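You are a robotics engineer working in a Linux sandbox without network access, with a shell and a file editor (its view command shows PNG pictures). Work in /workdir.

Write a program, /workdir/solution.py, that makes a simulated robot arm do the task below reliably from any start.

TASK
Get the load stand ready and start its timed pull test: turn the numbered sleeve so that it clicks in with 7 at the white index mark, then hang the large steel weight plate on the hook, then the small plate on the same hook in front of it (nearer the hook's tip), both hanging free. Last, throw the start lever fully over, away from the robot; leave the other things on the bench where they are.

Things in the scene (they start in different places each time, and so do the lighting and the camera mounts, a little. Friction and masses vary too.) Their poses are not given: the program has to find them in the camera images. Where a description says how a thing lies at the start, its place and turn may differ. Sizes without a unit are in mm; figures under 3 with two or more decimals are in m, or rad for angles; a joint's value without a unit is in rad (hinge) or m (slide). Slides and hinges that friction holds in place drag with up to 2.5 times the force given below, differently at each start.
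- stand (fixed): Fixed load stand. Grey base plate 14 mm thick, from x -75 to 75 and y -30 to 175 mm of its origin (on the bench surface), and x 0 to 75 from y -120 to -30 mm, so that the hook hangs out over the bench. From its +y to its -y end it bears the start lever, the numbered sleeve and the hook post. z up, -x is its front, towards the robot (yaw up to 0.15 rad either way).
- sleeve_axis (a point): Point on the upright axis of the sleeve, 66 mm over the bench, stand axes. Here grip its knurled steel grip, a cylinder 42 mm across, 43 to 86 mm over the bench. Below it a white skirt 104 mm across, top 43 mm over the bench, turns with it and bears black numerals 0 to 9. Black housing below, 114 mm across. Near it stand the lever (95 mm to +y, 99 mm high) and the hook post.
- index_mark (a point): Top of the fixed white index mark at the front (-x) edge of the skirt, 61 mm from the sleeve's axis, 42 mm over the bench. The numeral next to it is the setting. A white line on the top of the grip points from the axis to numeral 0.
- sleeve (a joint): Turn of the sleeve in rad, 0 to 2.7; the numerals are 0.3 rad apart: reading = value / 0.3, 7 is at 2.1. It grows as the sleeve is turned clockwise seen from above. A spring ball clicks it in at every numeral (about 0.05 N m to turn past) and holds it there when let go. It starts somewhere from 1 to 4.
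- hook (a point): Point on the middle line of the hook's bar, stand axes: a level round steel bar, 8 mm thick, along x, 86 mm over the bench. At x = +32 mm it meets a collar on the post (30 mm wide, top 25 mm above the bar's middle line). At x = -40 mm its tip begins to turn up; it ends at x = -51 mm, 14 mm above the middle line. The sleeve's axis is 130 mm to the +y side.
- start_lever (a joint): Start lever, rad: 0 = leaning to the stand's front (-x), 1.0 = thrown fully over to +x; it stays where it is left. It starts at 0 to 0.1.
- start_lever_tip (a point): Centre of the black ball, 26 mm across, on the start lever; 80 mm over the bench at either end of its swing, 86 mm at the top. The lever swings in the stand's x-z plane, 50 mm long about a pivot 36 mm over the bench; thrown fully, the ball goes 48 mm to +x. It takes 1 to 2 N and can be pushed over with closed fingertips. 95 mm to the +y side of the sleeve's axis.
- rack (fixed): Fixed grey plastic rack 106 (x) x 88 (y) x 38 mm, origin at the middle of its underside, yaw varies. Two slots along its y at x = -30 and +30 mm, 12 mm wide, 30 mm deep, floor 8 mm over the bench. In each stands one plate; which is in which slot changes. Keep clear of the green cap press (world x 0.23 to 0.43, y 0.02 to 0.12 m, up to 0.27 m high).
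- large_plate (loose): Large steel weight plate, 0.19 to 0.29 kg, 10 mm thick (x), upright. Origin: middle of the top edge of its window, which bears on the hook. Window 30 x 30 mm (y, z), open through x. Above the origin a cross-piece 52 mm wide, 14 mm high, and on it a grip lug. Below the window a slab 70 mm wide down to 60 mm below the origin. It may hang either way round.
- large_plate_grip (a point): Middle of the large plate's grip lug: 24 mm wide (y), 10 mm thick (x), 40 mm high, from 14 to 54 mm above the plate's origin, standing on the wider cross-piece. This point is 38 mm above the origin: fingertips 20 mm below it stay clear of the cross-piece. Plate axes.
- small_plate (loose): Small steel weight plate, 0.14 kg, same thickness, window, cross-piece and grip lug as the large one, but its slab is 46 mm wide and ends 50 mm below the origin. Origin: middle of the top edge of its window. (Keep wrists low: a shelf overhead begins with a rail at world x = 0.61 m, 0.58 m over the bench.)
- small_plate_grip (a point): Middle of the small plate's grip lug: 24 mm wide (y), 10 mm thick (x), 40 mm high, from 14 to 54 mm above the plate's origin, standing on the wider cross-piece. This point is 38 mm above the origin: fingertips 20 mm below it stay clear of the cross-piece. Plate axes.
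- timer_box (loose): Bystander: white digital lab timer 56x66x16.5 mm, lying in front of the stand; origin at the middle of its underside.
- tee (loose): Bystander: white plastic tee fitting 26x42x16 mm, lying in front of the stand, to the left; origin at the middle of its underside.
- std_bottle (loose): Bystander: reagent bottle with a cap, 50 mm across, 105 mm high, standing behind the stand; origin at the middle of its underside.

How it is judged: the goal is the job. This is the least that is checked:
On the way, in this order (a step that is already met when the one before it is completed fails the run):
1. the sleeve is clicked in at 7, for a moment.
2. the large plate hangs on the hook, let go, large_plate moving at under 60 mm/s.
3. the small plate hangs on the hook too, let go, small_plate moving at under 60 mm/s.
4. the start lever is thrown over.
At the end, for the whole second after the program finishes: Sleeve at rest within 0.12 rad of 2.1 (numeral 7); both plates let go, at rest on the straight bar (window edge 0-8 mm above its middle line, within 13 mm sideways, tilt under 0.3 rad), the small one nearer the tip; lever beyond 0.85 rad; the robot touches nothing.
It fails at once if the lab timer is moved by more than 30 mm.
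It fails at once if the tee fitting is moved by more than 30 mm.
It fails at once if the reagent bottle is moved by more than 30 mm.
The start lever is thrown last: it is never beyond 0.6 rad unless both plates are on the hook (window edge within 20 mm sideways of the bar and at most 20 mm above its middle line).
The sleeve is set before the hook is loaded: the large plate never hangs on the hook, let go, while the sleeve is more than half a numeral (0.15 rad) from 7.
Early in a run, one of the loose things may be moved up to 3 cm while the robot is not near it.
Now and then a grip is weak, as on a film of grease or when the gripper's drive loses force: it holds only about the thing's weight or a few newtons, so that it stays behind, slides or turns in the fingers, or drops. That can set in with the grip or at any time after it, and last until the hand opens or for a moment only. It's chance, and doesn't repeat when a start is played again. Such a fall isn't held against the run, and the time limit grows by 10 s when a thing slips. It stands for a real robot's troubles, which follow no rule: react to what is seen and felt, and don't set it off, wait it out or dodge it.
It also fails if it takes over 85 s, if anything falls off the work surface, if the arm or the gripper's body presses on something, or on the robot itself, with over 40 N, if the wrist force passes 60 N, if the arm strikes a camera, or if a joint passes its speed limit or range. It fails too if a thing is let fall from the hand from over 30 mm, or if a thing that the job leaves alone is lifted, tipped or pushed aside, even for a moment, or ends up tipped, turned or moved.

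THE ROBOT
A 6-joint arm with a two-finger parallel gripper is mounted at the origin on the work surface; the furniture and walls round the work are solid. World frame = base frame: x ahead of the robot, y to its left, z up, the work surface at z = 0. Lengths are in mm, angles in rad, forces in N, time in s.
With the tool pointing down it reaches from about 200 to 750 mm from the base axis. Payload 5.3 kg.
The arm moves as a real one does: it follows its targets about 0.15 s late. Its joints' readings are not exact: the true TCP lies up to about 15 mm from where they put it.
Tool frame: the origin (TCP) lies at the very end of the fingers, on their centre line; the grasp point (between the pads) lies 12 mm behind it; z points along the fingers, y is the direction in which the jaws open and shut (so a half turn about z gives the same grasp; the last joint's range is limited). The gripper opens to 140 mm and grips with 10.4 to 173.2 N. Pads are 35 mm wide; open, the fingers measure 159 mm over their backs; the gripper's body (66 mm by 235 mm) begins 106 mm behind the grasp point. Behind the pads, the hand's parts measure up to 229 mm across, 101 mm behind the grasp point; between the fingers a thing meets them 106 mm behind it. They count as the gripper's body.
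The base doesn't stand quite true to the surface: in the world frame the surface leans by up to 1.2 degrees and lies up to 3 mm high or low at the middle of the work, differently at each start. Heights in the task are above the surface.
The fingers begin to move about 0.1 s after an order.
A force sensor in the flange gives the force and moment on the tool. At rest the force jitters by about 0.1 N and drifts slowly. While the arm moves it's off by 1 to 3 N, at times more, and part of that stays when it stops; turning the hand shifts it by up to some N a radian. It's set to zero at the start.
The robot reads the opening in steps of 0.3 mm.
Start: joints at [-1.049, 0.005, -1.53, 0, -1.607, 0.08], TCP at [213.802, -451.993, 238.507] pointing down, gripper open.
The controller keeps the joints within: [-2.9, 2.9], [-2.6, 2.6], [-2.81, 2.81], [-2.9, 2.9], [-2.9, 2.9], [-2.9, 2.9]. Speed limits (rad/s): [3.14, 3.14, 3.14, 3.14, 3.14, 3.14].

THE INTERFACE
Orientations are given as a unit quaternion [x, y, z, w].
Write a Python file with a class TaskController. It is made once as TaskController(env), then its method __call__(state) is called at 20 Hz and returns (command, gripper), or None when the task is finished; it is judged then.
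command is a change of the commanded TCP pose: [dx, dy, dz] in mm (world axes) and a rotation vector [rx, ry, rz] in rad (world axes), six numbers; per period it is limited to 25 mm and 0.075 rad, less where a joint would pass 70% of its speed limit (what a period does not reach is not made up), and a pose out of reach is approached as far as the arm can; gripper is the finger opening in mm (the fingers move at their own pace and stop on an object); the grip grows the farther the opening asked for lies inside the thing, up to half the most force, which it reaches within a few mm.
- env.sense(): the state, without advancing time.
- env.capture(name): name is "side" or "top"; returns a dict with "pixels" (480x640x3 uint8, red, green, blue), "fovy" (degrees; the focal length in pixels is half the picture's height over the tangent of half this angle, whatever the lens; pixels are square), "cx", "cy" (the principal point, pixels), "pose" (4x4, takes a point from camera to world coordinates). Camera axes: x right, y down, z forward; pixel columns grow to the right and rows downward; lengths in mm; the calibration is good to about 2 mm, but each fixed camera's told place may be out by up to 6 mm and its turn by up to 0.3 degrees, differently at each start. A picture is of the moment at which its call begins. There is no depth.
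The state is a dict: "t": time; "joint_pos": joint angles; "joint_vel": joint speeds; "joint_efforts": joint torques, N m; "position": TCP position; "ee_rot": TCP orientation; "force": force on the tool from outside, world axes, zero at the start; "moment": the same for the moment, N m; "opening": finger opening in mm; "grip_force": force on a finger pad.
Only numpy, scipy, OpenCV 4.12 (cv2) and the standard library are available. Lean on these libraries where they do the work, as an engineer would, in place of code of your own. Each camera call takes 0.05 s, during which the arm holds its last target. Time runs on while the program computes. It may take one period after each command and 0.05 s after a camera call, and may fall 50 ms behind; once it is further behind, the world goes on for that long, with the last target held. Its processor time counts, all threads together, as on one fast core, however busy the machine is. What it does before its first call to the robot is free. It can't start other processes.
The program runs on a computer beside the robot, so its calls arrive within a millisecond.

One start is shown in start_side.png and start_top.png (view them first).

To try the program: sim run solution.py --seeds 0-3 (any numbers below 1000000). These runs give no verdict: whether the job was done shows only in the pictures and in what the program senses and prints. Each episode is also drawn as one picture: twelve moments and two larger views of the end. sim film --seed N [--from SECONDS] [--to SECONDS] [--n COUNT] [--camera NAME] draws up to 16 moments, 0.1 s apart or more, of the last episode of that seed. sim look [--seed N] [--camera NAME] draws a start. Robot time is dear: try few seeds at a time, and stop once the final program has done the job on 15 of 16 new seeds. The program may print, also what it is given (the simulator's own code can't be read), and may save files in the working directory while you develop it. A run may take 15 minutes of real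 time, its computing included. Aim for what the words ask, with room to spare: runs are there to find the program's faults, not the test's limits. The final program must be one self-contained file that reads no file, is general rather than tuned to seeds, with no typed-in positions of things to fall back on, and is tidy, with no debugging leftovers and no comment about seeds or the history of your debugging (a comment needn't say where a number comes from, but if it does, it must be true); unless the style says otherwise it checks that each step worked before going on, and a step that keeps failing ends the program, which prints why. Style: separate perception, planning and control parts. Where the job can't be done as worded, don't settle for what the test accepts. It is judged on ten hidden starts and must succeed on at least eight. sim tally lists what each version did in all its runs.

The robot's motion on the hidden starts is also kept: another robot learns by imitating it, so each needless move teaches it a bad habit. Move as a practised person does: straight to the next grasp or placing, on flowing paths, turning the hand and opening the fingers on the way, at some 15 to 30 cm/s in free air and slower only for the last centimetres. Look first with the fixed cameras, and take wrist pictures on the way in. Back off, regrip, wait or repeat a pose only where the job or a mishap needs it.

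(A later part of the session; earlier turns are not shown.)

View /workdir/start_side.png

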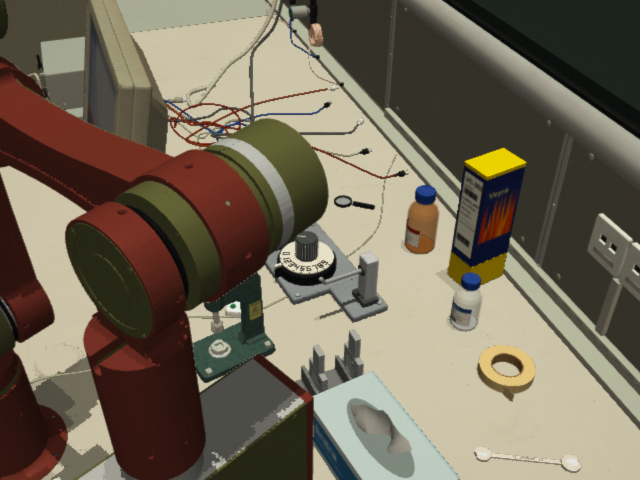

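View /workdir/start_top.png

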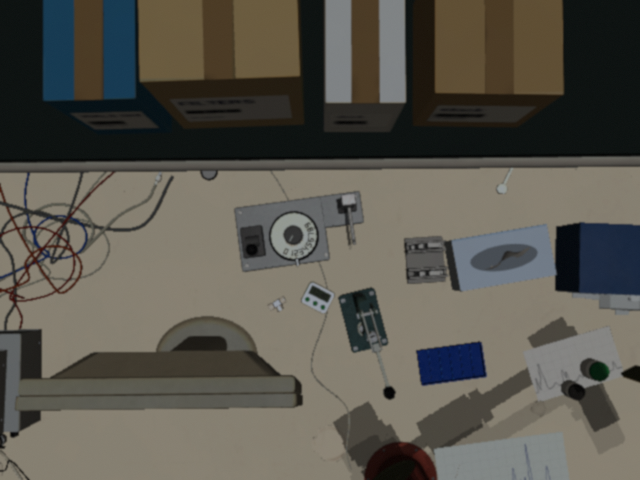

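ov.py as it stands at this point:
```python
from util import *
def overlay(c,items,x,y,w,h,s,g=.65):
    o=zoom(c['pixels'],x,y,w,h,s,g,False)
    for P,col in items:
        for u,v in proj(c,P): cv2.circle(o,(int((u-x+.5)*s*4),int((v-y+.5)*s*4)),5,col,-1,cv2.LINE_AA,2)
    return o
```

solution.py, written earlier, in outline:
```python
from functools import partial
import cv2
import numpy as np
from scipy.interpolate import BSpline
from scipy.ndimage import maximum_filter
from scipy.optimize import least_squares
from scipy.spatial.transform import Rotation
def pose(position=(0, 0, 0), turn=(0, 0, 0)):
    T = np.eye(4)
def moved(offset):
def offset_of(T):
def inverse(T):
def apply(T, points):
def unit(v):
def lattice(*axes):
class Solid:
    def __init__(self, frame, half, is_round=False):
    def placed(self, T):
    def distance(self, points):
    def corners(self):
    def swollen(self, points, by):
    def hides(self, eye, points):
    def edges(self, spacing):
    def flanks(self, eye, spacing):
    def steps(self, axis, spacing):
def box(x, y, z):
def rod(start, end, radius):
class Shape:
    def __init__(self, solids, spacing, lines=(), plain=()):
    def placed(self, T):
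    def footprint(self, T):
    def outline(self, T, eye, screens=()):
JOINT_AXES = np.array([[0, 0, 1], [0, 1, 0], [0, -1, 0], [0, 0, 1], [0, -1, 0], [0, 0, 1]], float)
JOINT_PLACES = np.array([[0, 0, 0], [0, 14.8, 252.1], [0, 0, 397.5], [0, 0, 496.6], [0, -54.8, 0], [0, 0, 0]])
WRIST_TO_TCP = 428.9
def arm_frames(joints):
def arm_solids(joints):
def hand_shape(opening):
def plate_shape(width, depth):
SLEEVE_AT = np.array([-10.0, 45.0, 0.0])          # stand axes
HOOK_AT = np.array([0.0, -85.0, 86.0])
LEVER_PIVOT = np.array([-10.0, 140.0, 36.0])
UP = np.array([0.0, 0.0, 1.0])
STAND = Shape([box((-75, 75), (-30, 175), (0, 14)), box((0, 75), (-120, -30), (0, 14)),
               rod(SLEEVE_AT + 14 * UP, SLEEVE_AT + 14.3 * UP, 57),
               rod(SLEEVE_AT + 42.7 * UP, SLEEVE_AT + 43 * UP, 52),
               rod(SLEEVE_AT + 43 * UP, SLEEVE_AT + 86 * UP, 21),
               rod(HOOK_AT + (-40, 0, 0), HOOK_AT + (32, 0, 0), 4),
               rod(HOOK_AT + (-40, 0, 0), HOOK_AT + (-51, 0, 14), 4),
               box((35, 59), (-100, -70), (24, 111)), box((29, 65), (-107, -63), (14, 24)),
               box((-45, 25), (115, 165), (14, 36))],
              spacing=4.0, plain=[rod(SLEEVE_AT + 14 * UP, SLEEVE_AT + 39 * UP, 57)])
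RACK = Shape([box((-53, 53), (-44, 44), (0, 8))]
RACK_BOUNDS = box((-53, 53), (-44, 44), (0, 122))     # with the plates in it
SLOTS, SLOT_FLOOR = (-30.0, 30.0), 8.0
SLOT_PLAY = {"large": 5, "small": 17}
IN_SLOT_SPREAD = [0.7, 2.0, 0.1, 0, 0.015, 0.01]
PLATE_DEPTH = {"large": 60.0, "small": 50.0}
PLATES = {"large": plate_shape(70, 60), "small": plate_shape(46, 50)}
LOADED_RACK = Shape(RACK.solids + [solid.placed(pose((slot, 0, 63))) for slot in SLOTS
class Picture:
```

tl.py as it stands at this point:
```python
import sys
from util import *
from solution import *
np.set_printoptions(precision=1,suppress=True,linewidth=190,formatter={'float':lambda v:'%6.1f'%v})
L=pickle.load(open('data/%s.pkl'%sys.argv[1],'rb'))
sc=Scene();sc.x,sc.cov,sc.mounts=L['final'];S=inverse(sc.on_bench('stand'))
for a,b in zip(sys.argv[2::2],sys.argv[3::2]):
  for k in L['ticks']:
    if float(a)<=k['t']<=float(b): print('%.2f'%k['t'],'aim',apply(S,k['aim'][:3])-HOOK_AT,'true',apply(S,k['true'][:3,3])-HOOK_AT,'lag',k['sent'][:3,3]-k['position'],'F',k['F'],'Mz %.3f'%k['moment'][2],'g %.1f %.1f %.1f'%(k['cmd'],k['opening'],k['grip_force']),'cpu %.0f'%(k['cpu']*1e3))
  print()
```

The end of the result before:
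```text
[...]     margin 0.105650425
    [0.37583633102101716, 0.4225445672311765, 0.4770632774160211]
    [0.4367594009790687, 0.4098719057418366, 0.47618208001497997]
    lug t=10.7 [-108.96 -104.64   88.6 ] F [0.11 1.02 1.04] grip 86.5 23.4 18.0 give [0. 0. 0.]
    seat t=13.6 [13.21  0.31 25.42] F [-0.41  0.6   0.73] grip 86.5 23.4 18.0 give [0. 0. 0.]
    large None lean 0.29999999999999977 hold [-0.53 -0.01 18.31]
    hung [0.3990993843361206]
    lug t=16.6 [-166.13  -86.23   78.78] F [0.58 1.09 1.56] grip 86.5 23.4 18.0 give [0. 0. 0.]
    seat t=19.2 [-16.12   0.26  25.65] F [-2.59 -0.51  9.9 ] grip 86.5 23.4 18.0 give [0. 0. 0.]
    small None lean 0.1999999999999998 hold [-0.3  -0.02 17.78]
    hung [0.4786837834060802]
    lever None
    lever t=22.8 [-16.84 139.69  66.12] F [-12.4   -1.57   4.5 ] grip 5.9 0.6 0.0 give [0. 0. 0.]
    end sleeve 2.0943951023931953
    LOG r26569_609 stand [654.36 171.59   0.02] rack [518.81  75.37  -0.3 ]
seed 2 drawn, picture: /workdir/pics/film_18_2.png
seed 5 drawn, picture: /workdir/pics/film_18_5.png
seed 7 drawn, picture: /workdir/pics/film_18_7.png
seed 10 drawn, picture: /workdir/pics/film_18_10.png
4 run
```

```bash
cd /workdir; cat > ends.py <<'E'
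import sys
from ov import *
from solution import *
O=[]
for n in sys.argv[1:]:
    L=pickle.load(open('data/%s.pkl'%n,'rb'));sc=Scene();sc.x,sc.cov,sc.mounts=L['final']
    cam,c,st,_=[p for p in L['pics'] if p[0]=='side'][-1]
    m=proj(c,apply(sc.frame('stand'),(0,20,60))).astype(int);o=zoom(c['pixels'],m[0]-65,m[1]-70,140,130,4,.75,False);cv2.putText(o,n,(5,20),0,.6,(255,0,0),2);O.append(o)
save('a',grid(O,min(4,len(O))))
E
python3 ends.py r26581_604 r26573_606 r26575_607 r26569_609; python3 tl.py r26575_607 5.4 7.9 | cut -c1-200;  python3 tl.py r26569_609 5.7 7.5 18.3 19.4
```

View /workdir/pics/a.png

View /workdir/pics/film_18_7.png

```text
5.42 aim [ -10.2  129.2  -29.0] true [ -10.2  128.2  -27.8] lag [  -0.5    0.6   -1.1] F [   0.4    0.6   -0.1] Mz 0.081 g 43.0 49.6 0.0 cpu 0
5.47 aim [ -10.2  129.2  -29.0] true [ -10.1  128.3  -28.0] lag [  -0.5    0.5   -1.0] F [   0.6    0.8    0.1] Mz 0.077 g 41.5 46.5 0.0 cpu 0
5.53 aim [ -10.2  129.2  -29.0] true [ -10.2  128.3  -28.1] lag [  -0.5    0.5   -0.9] F [   0.5    0.7    0.1] Mz 0.077 g 40.0 45.6 0.0 cpu 0
5.58 aim [ -10.2  129.2  -29.0] true [ -10.2  128.3  -28.1] lag [  -0.5    0.5   -0.8] F [   0.1    0.8    0.3] Mz 0.085 g 40.0 43.8 0.2 cpu 0
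5.62 aim [ -10.2  129.2  -29.0] true [ -10.5  128.7  -28.2] lag [  -0.2    0.2   -0.7] F [  -6.5    6.9    2.9] Mz 0.125 g 40.0 42.3 4.8 cpu 0
5.67 aim [ -10.2  129.2  -29.0] true [ -10.6  128.9  -28.2] lag [  -0.1    0.0   -0.7] F [  -5.9    3.8    4.9] Mz 0.100 g 40.0 41.3 43.5 cpu 0
5.72 aim [ -10.2  129.2  -29.0] true [ -10.6  128.9  -28.3] lag [  -0.1   -0.0   -0.7] F [  -5.3    2.7    5.2] Mz 0.101 g 40.0 41.3 50.6 cpu 0
5.78 aim [ -10.2  129.2  -29.0] true [ -10.6  128.9  -28.2] lag [  -0.1   -0.0   -0.7] F [  -5.1    2.7    5.2] Mz 0.140 g 40.0 41.3 51.3 cpu 0
5.83 aim [ -10.2  129.2  -29.0] true [ -10.6  128.9  -28.2] lag [  -0.1   -0.0   -0.6] F [  -5.5    2.2    5.1] Mz 0.184 g 40.0 41.3 51.3 cpu 0
5.88 aim [ -10.2  129.2  -29.0] true [ -10.6  128.9  -28.2] lag [  -0.1    0.0   -0.6] F [  -4.5    2.8    5.1] Mz 0.282 g 40.0 41.3 51.4 cpu 0
5.92 aim [ -10.2  129.2  -29.0] true [ -10.6  129.0  -28.2] lag [  -0.2   -0.1   -0.6] F [  -4.5    2.3    4.6] Mz 0.459 g 40.0 41.3 51.4 cpu 0
5.97 aim [ -10.2  129.2  -29.0] true [ -10.6  129.0  -28.2] lag [  -0.2   -0.0   -0.6] F [  -4.0    1.4    4.5] Mz 0.719 g 40.0 41.3 51.6 cpu 0
6.03 aim [ -10.2  129.2  -29.0] true [ -10.6  128.9  -28.2] lag [  -0.2    0.0   -0.6] F [  -2.8   -1.3    5.0] Mz 0.120 g 40.0 41.3 51.3 cpu 0
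6.08 aim [ -10.2  129.2  -29.0] true [ -10.5  128.9  -28.2] lag [  -0.2    0.0   -0.6] F [  -2.6   -1.8    4.1] Mz 0.109 g 40.0 41.3 51.5 cpu 0
6.12 aim [ -10.2  129.2  -29.0] true [ -10.5  128.9  -28.2] lag [  -0.2    0.0   -0.6] F [  -1.9   -2.5    3.4] Mz 0.116 g 40.0 41.3 51.5 cpu 0
6.17 aim [ -10.2  129.2  -29.0] true [ -10.5  128.8  -28.2] lag [  -0.2    0.1   -0.6] F [  -1.2   -2.9    3.7] Mz 0.102 g 40.0 41.3 51.5 cpu 0
6.22 aim [ -10.2  129.2  -29.0] true [ -10.6  128.8  -28.2] lag [  -0.2    0.1   -0.6] F [  -1.2   -4.7    4.5] Mz 0.082 g 40.0 41.3 51.5 cpu 0
6.28 aim [ -10.2  129.2  -29.0] true [ -10.5  128.8  -28.3] lag [  -0.2    0.1   -0.6] F [  -0.5   -4.1    5.1] Mz 0.353 g 40.0 41.3 51.6 cpu 0
6.33 aim [ -10.2  129.2  -29.0] true [ -10.5  128.9  -28.2] lag [  -0.2    0.0   -0.6] F [   0.2   -3.2    3.5] Mz 0.941 g 40.0 41.3 51.9 cpu 0
6.38 aim [ -10.2  129.2  -29.0] true [ -10.5  128.7  -28.2] lag [  -0.3    0.2   -0.6] F [  -1.2   -5.9    3.5] Mz 0.097 g 40.0 41.3 51.3 cpu 1
6.42 aim [ -10.2  129.2  -29.0] true [ -10.5  128.7  -28.2] lag [  -0.3    0.2   -0.6] F [  -0.2   -6.3    4.2] Mz 0.087 g 40.0 41.3 51.6 cpu 0
6.47 aim [ -10.2  129.2  -29.0] true [ -10.5  128.7  -28.2] lag [  -0.3    0.2   -0.6] F [  -0.3   -7.6    4.5] Mz 0.082 g 40.0 41.3 51.6 cpu 0
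6.53 aim [ -10.2  129.2  -29.0] true [ -10.5  128.6  -28.2] lag [  -0.3    0.2   -0.5] F [  -0.5   -7.9    3.4] Mz 0.066 g 40.0 41.3 51.5 cpu 0
6.58 aim [ -10.2  129.2  -29.0] true [ -10.4  128.6  -28.2] lag [  -0.3    0.2   -0.5] F [  -2.0   -6.5    3.7] Mz 0.335 g 40.0 41.3 51.7 cpu 0
6.62 aim [ -10.2  129.2  -29.0] true [ -10.5  128.6  -28.2] lag [  -0.3    0.1   -0.5] F [  -1.0   -6.1    3.6] Mz 0.936 g 40.0 41.3 52.0 cpu 0
6.67 aim [ -10.2  129.2  -29.0] true [ -10.5  128.5  -28.2] lag [  -0.3    0.3   -0.5] F [  -1.1   -6.9    6.7] Mz 0.062 g 40.0 41.3 51.4 cpu 1
6.72 aim [ -10.2  129.2  -29.0] true [ -10.5  128.4  -28.2] lag [  -0.3    0.2   -0.4] F [  -2.2   -8.4    6.2] Mz 0.070 g 40.0 41.3 51.7 cpu 0
6.78 aim [ -10.2  129.2  -29.0] true [ -10.5  128.4  -28.3] lag [  -0.4    0.1   -0.4] F [  -2.0   -9.9    7.2] Mz 0.073 g 40.0 41.3 51.7 cpu 0
6.83 aim [ -10.2  129.2  -29.0] true [ -10.5  128.4  -28.3] lag [  -0.4    0.1   -0.3] F [  -2.2  -10.9    7.4] Mz 0.058 g 40.0 41.3 51.7 cpu 0
6.88 aim [ -10.2  129.2  -29.0] true [ -10.5  128.3  -28.3] lag [  -0.4    0.1   -0.2] F [  -3.9   -8.4    7.1] Mz 0.336 g 40.0 41.3 51.8 cpu 1
6.92 aim [ -10.2  129.2  -29.0] true [ -10.5  128.4  -28.3] lag [  -0.4   -0.0   -0.2] F [  -5.1   -7.5    6.9] Mz 0.923 g 40.0 41.3 52.2 cpu 0
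6.97 aim [ -10.2  129.2  -29.0] true [ -10.5  128.2  -28.3] lag [  -0.5    0.0   -0.1] F [  -5.0   -9.0   11.8] Mz 0.048 g 40.0 41.3 51.5 cpu 0
7.03 aim [ -10.2  129.2  -29.0] true [ -10.5  128.2  -28.3] lag [  -0.5    0.0    0.1] F [  -5.2   -9.4   10.9] Mz 0.069 g 40.0 41.3 51.8 cpu 0
7.08 aim [ -10.2  129.2  -29.0] true [ -10.5  128.2  -28.3] lag [  -0.6   -0.1    0.2] F [  -5.5  -11.3   11.4] Mz 0.060 g 40.0 41.3 51.8 cpu 0
7.12 aim [ -10.2  129.2  -29.0] true [ -10.5  128.2  -28.3] lag [  -0.6   -0.2    0.3] F [  -6.8  -11.5   11.9] Mz 0.067 g 40.0 41.3 51.8 cpu 0
7.17 aim [ -10.2  129.2  -29.0] true [ -10.6  128.2  -28.3] lag [  -0.7   -0.3    0.4] F [  -7.2  -11.7   12.5] Mz 0.309 g 40.0 41.3 52.0 cpu 0
7.22 aim [ -10.2  129.2  -29.0] true [ -10.6  128.2  -28.3] lag [  -0.7   -0.4    0.6] F [  -8.0  -11.5   12.6] Mz 0.863 g 40.0 41.3 52.3 cpu 0
7.28 aim [ -10.2  129.2  -29.0] true [ -10.6  128.0  -28.4] lag [  -0.8   -0.4    0.8] F [  -7.3  -10.0   17.5] Mz 0.043 g 40.0 41.3 51.7 cpu 0
7.33 aim [ -10.2  129.2  -29.0] true [ -10.6  128.0  -28.4] lag [  -0.9   -0.4    1.0] F [  -8.7   -9.4   17.3] Mz 0.024 g 40.0 41.3 51.8 cpu 0
7.38 aim [ -10.2  129.2  -29.0] true [ -10.6  128.0  -28.3] lag [  -1.0   -0.6    1.2] F [ -10.2  -10.7   19.6] Mz 0.016 g 40.0 41.3 51.8 cpu 0
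7.42 aim [ -10.2  129.2  -29.0] true [ -10.7  128.0  -28.4] lag [  -1.1   -0.7    1.4] F [  -9.4  -11.4   19.6] Mz 0.048 g 40.0 41.3 51.9 cpu 1
7.47 aim [ -10.2  129.2  -29.0] true [ -10.7  128.0  -28.4] lag [  -1.3   -0.9    1.9] F [  -9.7  -10.9   20.0] Mz 0.043 g 40.0 41.3 51.9 cpu 1
7.53 aim [ -10.2  129.2  -29.0] true [ -10.7  127.9  -28.4] lag [  -1.4   -1.0    2.2] F [ -10.0  -11.9   21.1] Mz 0.022 g 40.0 41.3 51.9 cpu 0
7.58 aim [ -10.2  129.2  -29.0] true [ -10.7  128.0  -28.4] lag [  -1.5   -1.2    2.4] F [  -9.6  -11.6   22.1] Mz 0.024 g 40.0 41.3 51.9 cpu 0
7.62 aim [ -10.2  129.2  -29.0] true [ -10.7  127.9  -28.4] lag [  -1.6   -1.3    2.7] F [  -7.6  -10.6   21.9] Mz 0.026 g 40.0 41.3 51.6 cpu 0
7.67 aim [ -10.2  129.2  -29.0] true [ -10.7  128.0  -28.4] lag [  -1.6   -1.4    2.9] F [  -5.9   -9.8   21.3] Mz 0.022 g 40.0 41.3 51.7 cpu 0
7.72 aim [ -10.2  129.2  -29.0] true [ -10.8  128.0  -28.4] lag [  -1.7   -1.5    3.2] F [  -6.8   -9.7   21.2] Mz 0.029 g 40.0 41.3 51.8 cpu 0
7.78 aim [ -10.2  129.2  -29.0] true [ -10.7  127.9  -28.4] lag [  -1.7   -1.5    3.1] F [  -6.7   -9.9   21.6] Mz 0.030 g 64.0 41.3 51.8 cpu 0
7.83 aim [ -10.2  129.2  -29.0] true [ -10.8  127.9  -28.4] lag [  -1.6   -1.5    3.2] F [  -3.8   -8.0   19.7] Mz 0.022 g 64.0 41.3 51.6 cpu 0
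7.88 aim [ -12.5  126.9  -24.1] true [ -10.8  128.1  -28.4] lag [  -1.6   -1.4    4.2] F [  -3.8   -8.4   20.2] Mz 0.025 g 64.0 41.3 51.7 cpu 184

5.73 aim [ -10.5  130.3  -29.0] true [ -10.8  129.8  -27.8] lag [   0.5    0.3   -1.1] F [  -0.2   -0.2    0.5] Mz 0.070 g 41.5 46.5 0.0 cpu 0
5.78 aim [ -10.5  130.3  -29.0] true [ -10.9  129.7  -27.8] lag [   0.5    0.4   -1.0] F [  -0.2   -0.1    0.6] Mz 0.062 g 40.0 45.6 0.0 cpu 0
5.83 aim [ -10.5  130.3  -29.0] true [ -10.8  129.6  -27.8] lag [   0.5    0.5   -1.0] F [   0.5   -1.8    0.2] Mz 0.085 g 40.0 43.8 1.1 cpu 0
5.88 aim [ -10.5  130.3  -29.0] true [ -10.6  129.0  -27.8] lag [   0.2    1.1   -1.0] F [   2.2   -3.0   -2.0] Mz 0.120 g 40.0 42.3 2.2 cpu 0
5.93 aim [ -10.5  130.3  -29.0] true [ -10.5  128.8  -27.8] lag [   0.2    1.3   -1.0] F [   2.5   -1.2   -1.0] Mz 0.124 g 40.0 41.3 43.1 cpu 0
5.98 aim [ -10.5  130.3  -29.0] true [ -10.5  128.8  -27.9] lag [   0.2    1.3   -0.9] F [   2.7   -1.6   -0.9] Mz 0.147 g 40.0 41.3 50.5 cpu 0
6.03 aim [ -10.5  130.3  -29.0] true [ -10.5  128.8  -27.9] lag [   0.2    1.3   -1.0] F [   3.1   -1.8   -0.9] Mz 0.176 g 40.0 41.3 51.2 cpu 1
6.08 aim [ -10.5  130.3  -29.0] true [ -10.5  128.8  -27.9] lag [   0.2    1.3   -1.0] F [   2.7   -1.9   -0.9] Mz 0.217 g 40.0 41.3 51.3 cpu 1
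6.13 aim [ -10.5  130.3  -29.0] true [ -10.5  128.8  -27.9] lag [   0.1    1.3   -1.0] F [   3.2   -2.7   -1.1] Mz 0.331 g 40.0 41.3 51.4 cpu 1
6.18 aim [ -10.5  130.3  -29.0] true [ -10.5  128.8  -27.9] lag [   0.2    1.3   -1.0] F [   3.2   -3.0   -0.7] Mz 0.520 g 40.0 41.3 51.4 cpu 0
6.23 aim [ -10.5  130.3  -29.0] true [ -10.4  128.8  -27.8] lag [   0.1    1.3   -1.0] F [   3.8   -2.4   -0.9] Mz 0.770 g 40.0 41.3 51.6 cpu 0
6.28 aim [ -10.5  130.3  -29.0] true [ -10.5  128.7  -27.9] lag [   0.1    1.4   -1.0] F [   4.8   -8.0   -0.9] Mz 0.151 g 40.0 41.3 51.6 cpu 0
6.33 aim [ -10.5  130.3  -29.0] true [ -10.5  128.6  -27.9] lag [   0.2    1.4   -1.0] F [   5.1   -7.5   -1.5] Mz 0.176 g 40.0 41.3 51.4 cpu 0
6.38 aim [ -10.5  130.3  -29.0] true [ -10.4  128.5  -27.9] lag [   0.1    1.5   -1.0] F [   4.1   -6.4   -1.4] Mz 0.145 g 40.0 41.3 51.4 cpu 0
6.43 aim [ -10.5  130.3  -29.0] true [ -10.4  128.4  -27.9] lag [   0.2    1.5   -0.9] F [   3.7   -7.7   -0.9] Mz 0.147 g 40.0 41.3 51.5 cpu 0
6.48 aim [ -10.5  130.3  -29.0] true [ -10.4  128.4  -27.8] lag [   0.1    1.6   -1.0] F [   4.1   -8.3   -1.4] Mz 0.164 g 40.0 41.3 51.5 cpu 0
6.53 aim [ -10.5  130.3  -29.0] true [ -10.4  128.3  -27.9] lag [   0.1    1.5   -1.0] F [   4.0   -7.7   -2.4] Mz 0.503 g 40.0 41.3 51.6 cpu 0
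6.58 aim [ -10.5  130.3  -29.0] true [ -10.4  128.3  -27.8] lag [   0.1    1.5   -1.0] F [   3.9   -6.8   -4.1] Mz 1.002 g 40.0 41.3 52.6 cpu 1
6.63 aim [ -10.5  130.3  -29.0] true [ -10.4  128.1  -27.9] lag [   0.1    1.7   -1.0] F [   1.8   -8.3   -2.5] Mz 0.130 g 40.0 41.3 51.3 cpu 0
6.68 aim [ -10.5  130.3  -29.0] true [ -10.4  128.0  -27.8] lag [   0.1    1.7   -1.1] F [   2.2  -11.9   -2.5] Mz 0.189 g 40.0 41.3 51.7 cpu 0
6.73 aim [ -10.5  130.3  -29.0] true [ -10.3  127.9  -27.8] lag [   0.1    1.7   -1.1] F [   0.1  -12.3   -1.9] Mz 0.183 g 40.0 41.3 51.6 cpu 0
6.78 aim [ -10.5  130.3  -29.0] true [ -10.3  127.9  -27.8] lag [   0.1    1.7   -1.1] F [  -2.1  -12.4   -1.1] Mz 0.151 g 40.0 41.3 51.6 cpu 0
6.83 aim [ -10.5  130.3  -29.0] true [ -10.4  127.8  -27.8] lag [   0.1    1.6   -1.1] F [  -2.3  -12.5   -1.8] Mz 0.504 g 40.0 41.3 51.9 cpu 0
6.88 aim [ -10.5  130.3  -29.0] true [ -10.4  127.8  -27.8] lag [   0.1    1.5   -1.1] F [  -2.0  -11.5   -3.3] Mz 1.012 g 40.0 41.3 52.8 cpu 0
6.93 aim [ -10.5  130.3  -29.0] true [ -10.4  127.6  -27.9] lag [   0.1    1.6   -1.1] F [  -6.1  -14.4   -0.4] Mz 0.154 g 40.0 41.3 51.6 cpu 0
6.98 aim [ -10.5  130.3  -29.0] true [ -10.4  127.6  -27.9] lag [   0.0    1.5   -1.1] F [  -7.0  -15.7   -0.9] Mz 0.166 g 40.0 41.3 51.9 cpu 0
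7.03 aim [ -10.5  130.3  -29.0] true [ -10.4  127.5  -27.9] lag [  -0.1    1.4   -1.1] F [  -7.5  -18.2    0.5] Mz 0.219 g 40.0 41.3 52.0 cpu 0
7.08 aim [ -10.5  130.3  -29.0] true [ -10.4  127.5  -27.9] lag [  -0.2    1.2   -1.1] F [ -10.5  -17.1    0.1] Mz 0.189 g 40.0 41.3 51.9 cpu 0
7.13 aim [ -10.5  130.3  -29.0] true [ -10.4  127.4  -27.9] lag [  -0.4    0.9   -1.1] F [ -10.6  -17.3    0.4] Mz 0.197 g 40.0 41.3 52.0 cpu 0
7.18 aim [ -10.5  130.3  -29.0] true [ -10.5  127.4  -27.9] lag [  -0.5    0.7   -1.1] F [ -10.9  -17.4    0.3] Mz 0.162 g 40.0 41.3 52.0 cpu 0
7.23 aim [ -10.5  130.3  -29.0] true [ -10.4  127.4  -27.9] lag [  -0.6    0.5   -1.1] F [ -11.5  -18.6    0.9] Mz 0.170 g 40.0 41.3 52.0 cpu 0
7.28 aim [ -10.5  130.3  -29.0] true [ -10.4  127.4  -27.8] lag [  -0.8    0.3   -1.1] F [ -12.2  -19.1    1.6] Mz 0.184 g 40.0 41.3 52.0 cpu 0
7.33 aim [ -10.5  130.3  -29.0] true [ -10.5  127.3  -27.9] lag [  -0.9    0.2   -1.0] F [ -12.1  -18.6    1.9] Mz 0.186 g 40.0 41.3 52.0 cpu 0
7.38 aim [ -10.5  130.3  -29.0] true [ -10.5  127.4  -27.9] lag [  -1.0   -0.1   -1.0] F [ -12.3  -18.4    2.0] Mz 0.188 g 40.0 41.3 52.1 cpu 0
7.43 aim [ -10.5  130.3  -29.0] true [ -10.4  127.3  -27.9] lag [  -1.0   -0.0   -1.0] F [ -10.5  -17.9    4.8] Mz 0.194 g 64.0 41.3 51.9 cpu 0
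7.48 aim [ -10.5  130.3  -29.0] true [ -10.5  127.3  -27.9] lag [  -1.0   -0.1   -1.0] F [  -9.5  -17.0    6.5] Mz 0.184 g 64.0 41.3 51.9 cpu 0

18.33 aim [ -37.5    0.0   38.5] true [ -49.1    0.2   41.6] lag [  11.6    0.1   -3.0] F [   0.2   -0.2   -0.2] Mz 0.110 g 18.0 23.4 86.5 cpu 0
18.38 aim [ -34.6    0.0   37.5] true [ -46.1   -0.0   41.1] lag [  11.5    0.2   -3.4] F [   0.0   -0.0    0.4] Mz 0.110 g 18.0 23.4 86.5 cpu 0
18.43 aim [ -31.6    0.0   36.2] true [ -43.1   -0.2   40.5] lag [  11.5    0.4   -4.2] F [  -0.6    0.6    0.8] Mz 0.083 g 18.0 23.4 86.5 cpu 0
18.48 aim [ -28.6    0.0   34.8] true [ -40.1   -0.3   39.8] lag [  11.5    0.5   -4.9] F [  -0.6   -0.7   -0.5] Mz 0.111 g 18.0 23.4 86.5 cpu 0
18.53 aim [ -25.8    0.0   33.4] true [ -37.2   -0.4   38.9] lag [  11.4    0.6   -5.5] F [  -0.1   -1.3   -0.5] Mz 0.132 g 18.0 23.4 86.5 cpu 0
18.58 aim [ -23.2   -0.0   31.9] true [ -34.2   -0.4   37.8] lag [  11.0    0.6   -5.8] F [  -0.6    0.2   -0.4] Mz 0.089 g 18.0 23.4 86.5 cpu 1
18.63 aim [ -21.0   -0.0   30.3] true [ -31.2   -0.4   36.6] lag [  10.2    0.6   -6.2] F [  -0.6   -0.0   -1.0] Mz 0.086 g 18.0 23.4 86.5 cpu 1
18.68 aim [ -19.6   -0.0   28.5] true [ -28.3   -0.5   35.2] lag [   8.8    0.6   -6.6] F [   0.1   -0.6   -0.6] Mz 0.108 g 18.0 23.4 86.5 cpu 0
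18.73 aim [ -19.3   -0.0   26.6] true [ -25.7   -0.5   33.7] lag [   6.5    0.6   -7.0] F [   0.1    0.2   -1.0] Mz 0.107 g 18.0 23.4 86.5 cpu 0
18.78 aim [ -19.3   -0.0   25.0] true [ -23.4   -0.5   32.1] lag [   4.2    0.5   -7.0] F [  -0.1   -0.2   -0.1] Mz 0.106 g 18.0 23.4 86.5 cpu 0
18.83 aim [ -19.3   -0.0   23.7] true [ -21.7   -0.5   30.4] lag [   2.4    0.5   -6.6] F [   0.6    0.1   -0.5] Mz 0.088 g 18.0 23.4 86.5 cpu 0
18.88 aim [ -19.3   -0.0   22.5] true [ -20.6   -0.5   28.7] lag [   1.4    0.5   -6.1] F [   0.2    0.8   -0.3] Mz 0.079 g 18.0 23.4 86.5 cpu 0
18.93 aim [ -19.3   -0.0   21.4] true [ -19.8   -0.4   27.3] lag [   0.6    0.4   -5.8] F [  -1.0   -0.2   -0.6] Mz 0.086 g 18.0 23.4 86.5 cpu 0
18.98 aim [ -19.3   -0.0   20.8] true [ -18.8   -0.3   26.5] lag [  -0.4    0.2   -5.7] F [  -0.0   -0.5   -0.1] Mz 0.091 g 18.0 23.4 86.5 cpu 0
19.03 aim [ -19.3   -0.0   20.8] true [ -17.9   -0.1   26.0] lag [  -1.3    0.0   -5.2] F [   0.3   -0.0    0.1] Mz 0.108 g 18.0 23.4 86.5 cpu 0
19.08 aim [ -19.3   -0.0   20.8] true [ -17.1    0.1   25.8] lag [  -2.2   -0.1   -5.0] F [  -1.2   -0.3    3.3] Mz 0.097 g 18.0 23.4 86.5 cpu 0
19.13 aim [ -19.3   -0.0   20.8] true [ -16.6    0.2   25.7] lag [  -2.6   -0.3   -4.9] F [  -2.1   -0.9    4.2] Mz 0.087 g 18.0 23.4 86.5 cpu 0
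19.18 aim [ -19.3   -0.0   20.8] true [ -16.2    0.2   25.8] lag [  -3.0   -0.3   -4.9] F [  -2.1   -0.9    3.9] Mz 0.087 g 18.0 23.4 86.5 cpu 0
19.23 aim [ -19.3   -0.0   20.8] true [ -16.1    0.3   25.6] lag [  -3.1   -0.4   -4.8] F [  -2.6   -0.5    9.9] Mz 0.083 g 44.0 23.4 86.5 cpu 0
19.28 aim [ -19.3   -0.0   20.8] true [ -16.0    0.3   25.6] lag [  -3.2   -0.4   -4.8] F [  -3.7   -0.4   12.2] Mz 0.076 g 44.0 23.4 86.5 cpu 1
19.33 aim [ -19.3   -0.0   20.8] true [ -16.0    0.3   25.6] lag [  -3.2   -0.4   -4.7] F [  -3.7   -0.5   12.5] Mz 0.074 g 44.0 23.4 86.5 cpu 0
19.38 aim [ -19.3   -0.0   20.8] true [ -16.1    0.3   25.0] lag [  -3.1   -0.5   -4.2] F [   0.7   -0.7    1.5] Mz 0.115 g 44.0 29.8 0.0 cpu 0
```

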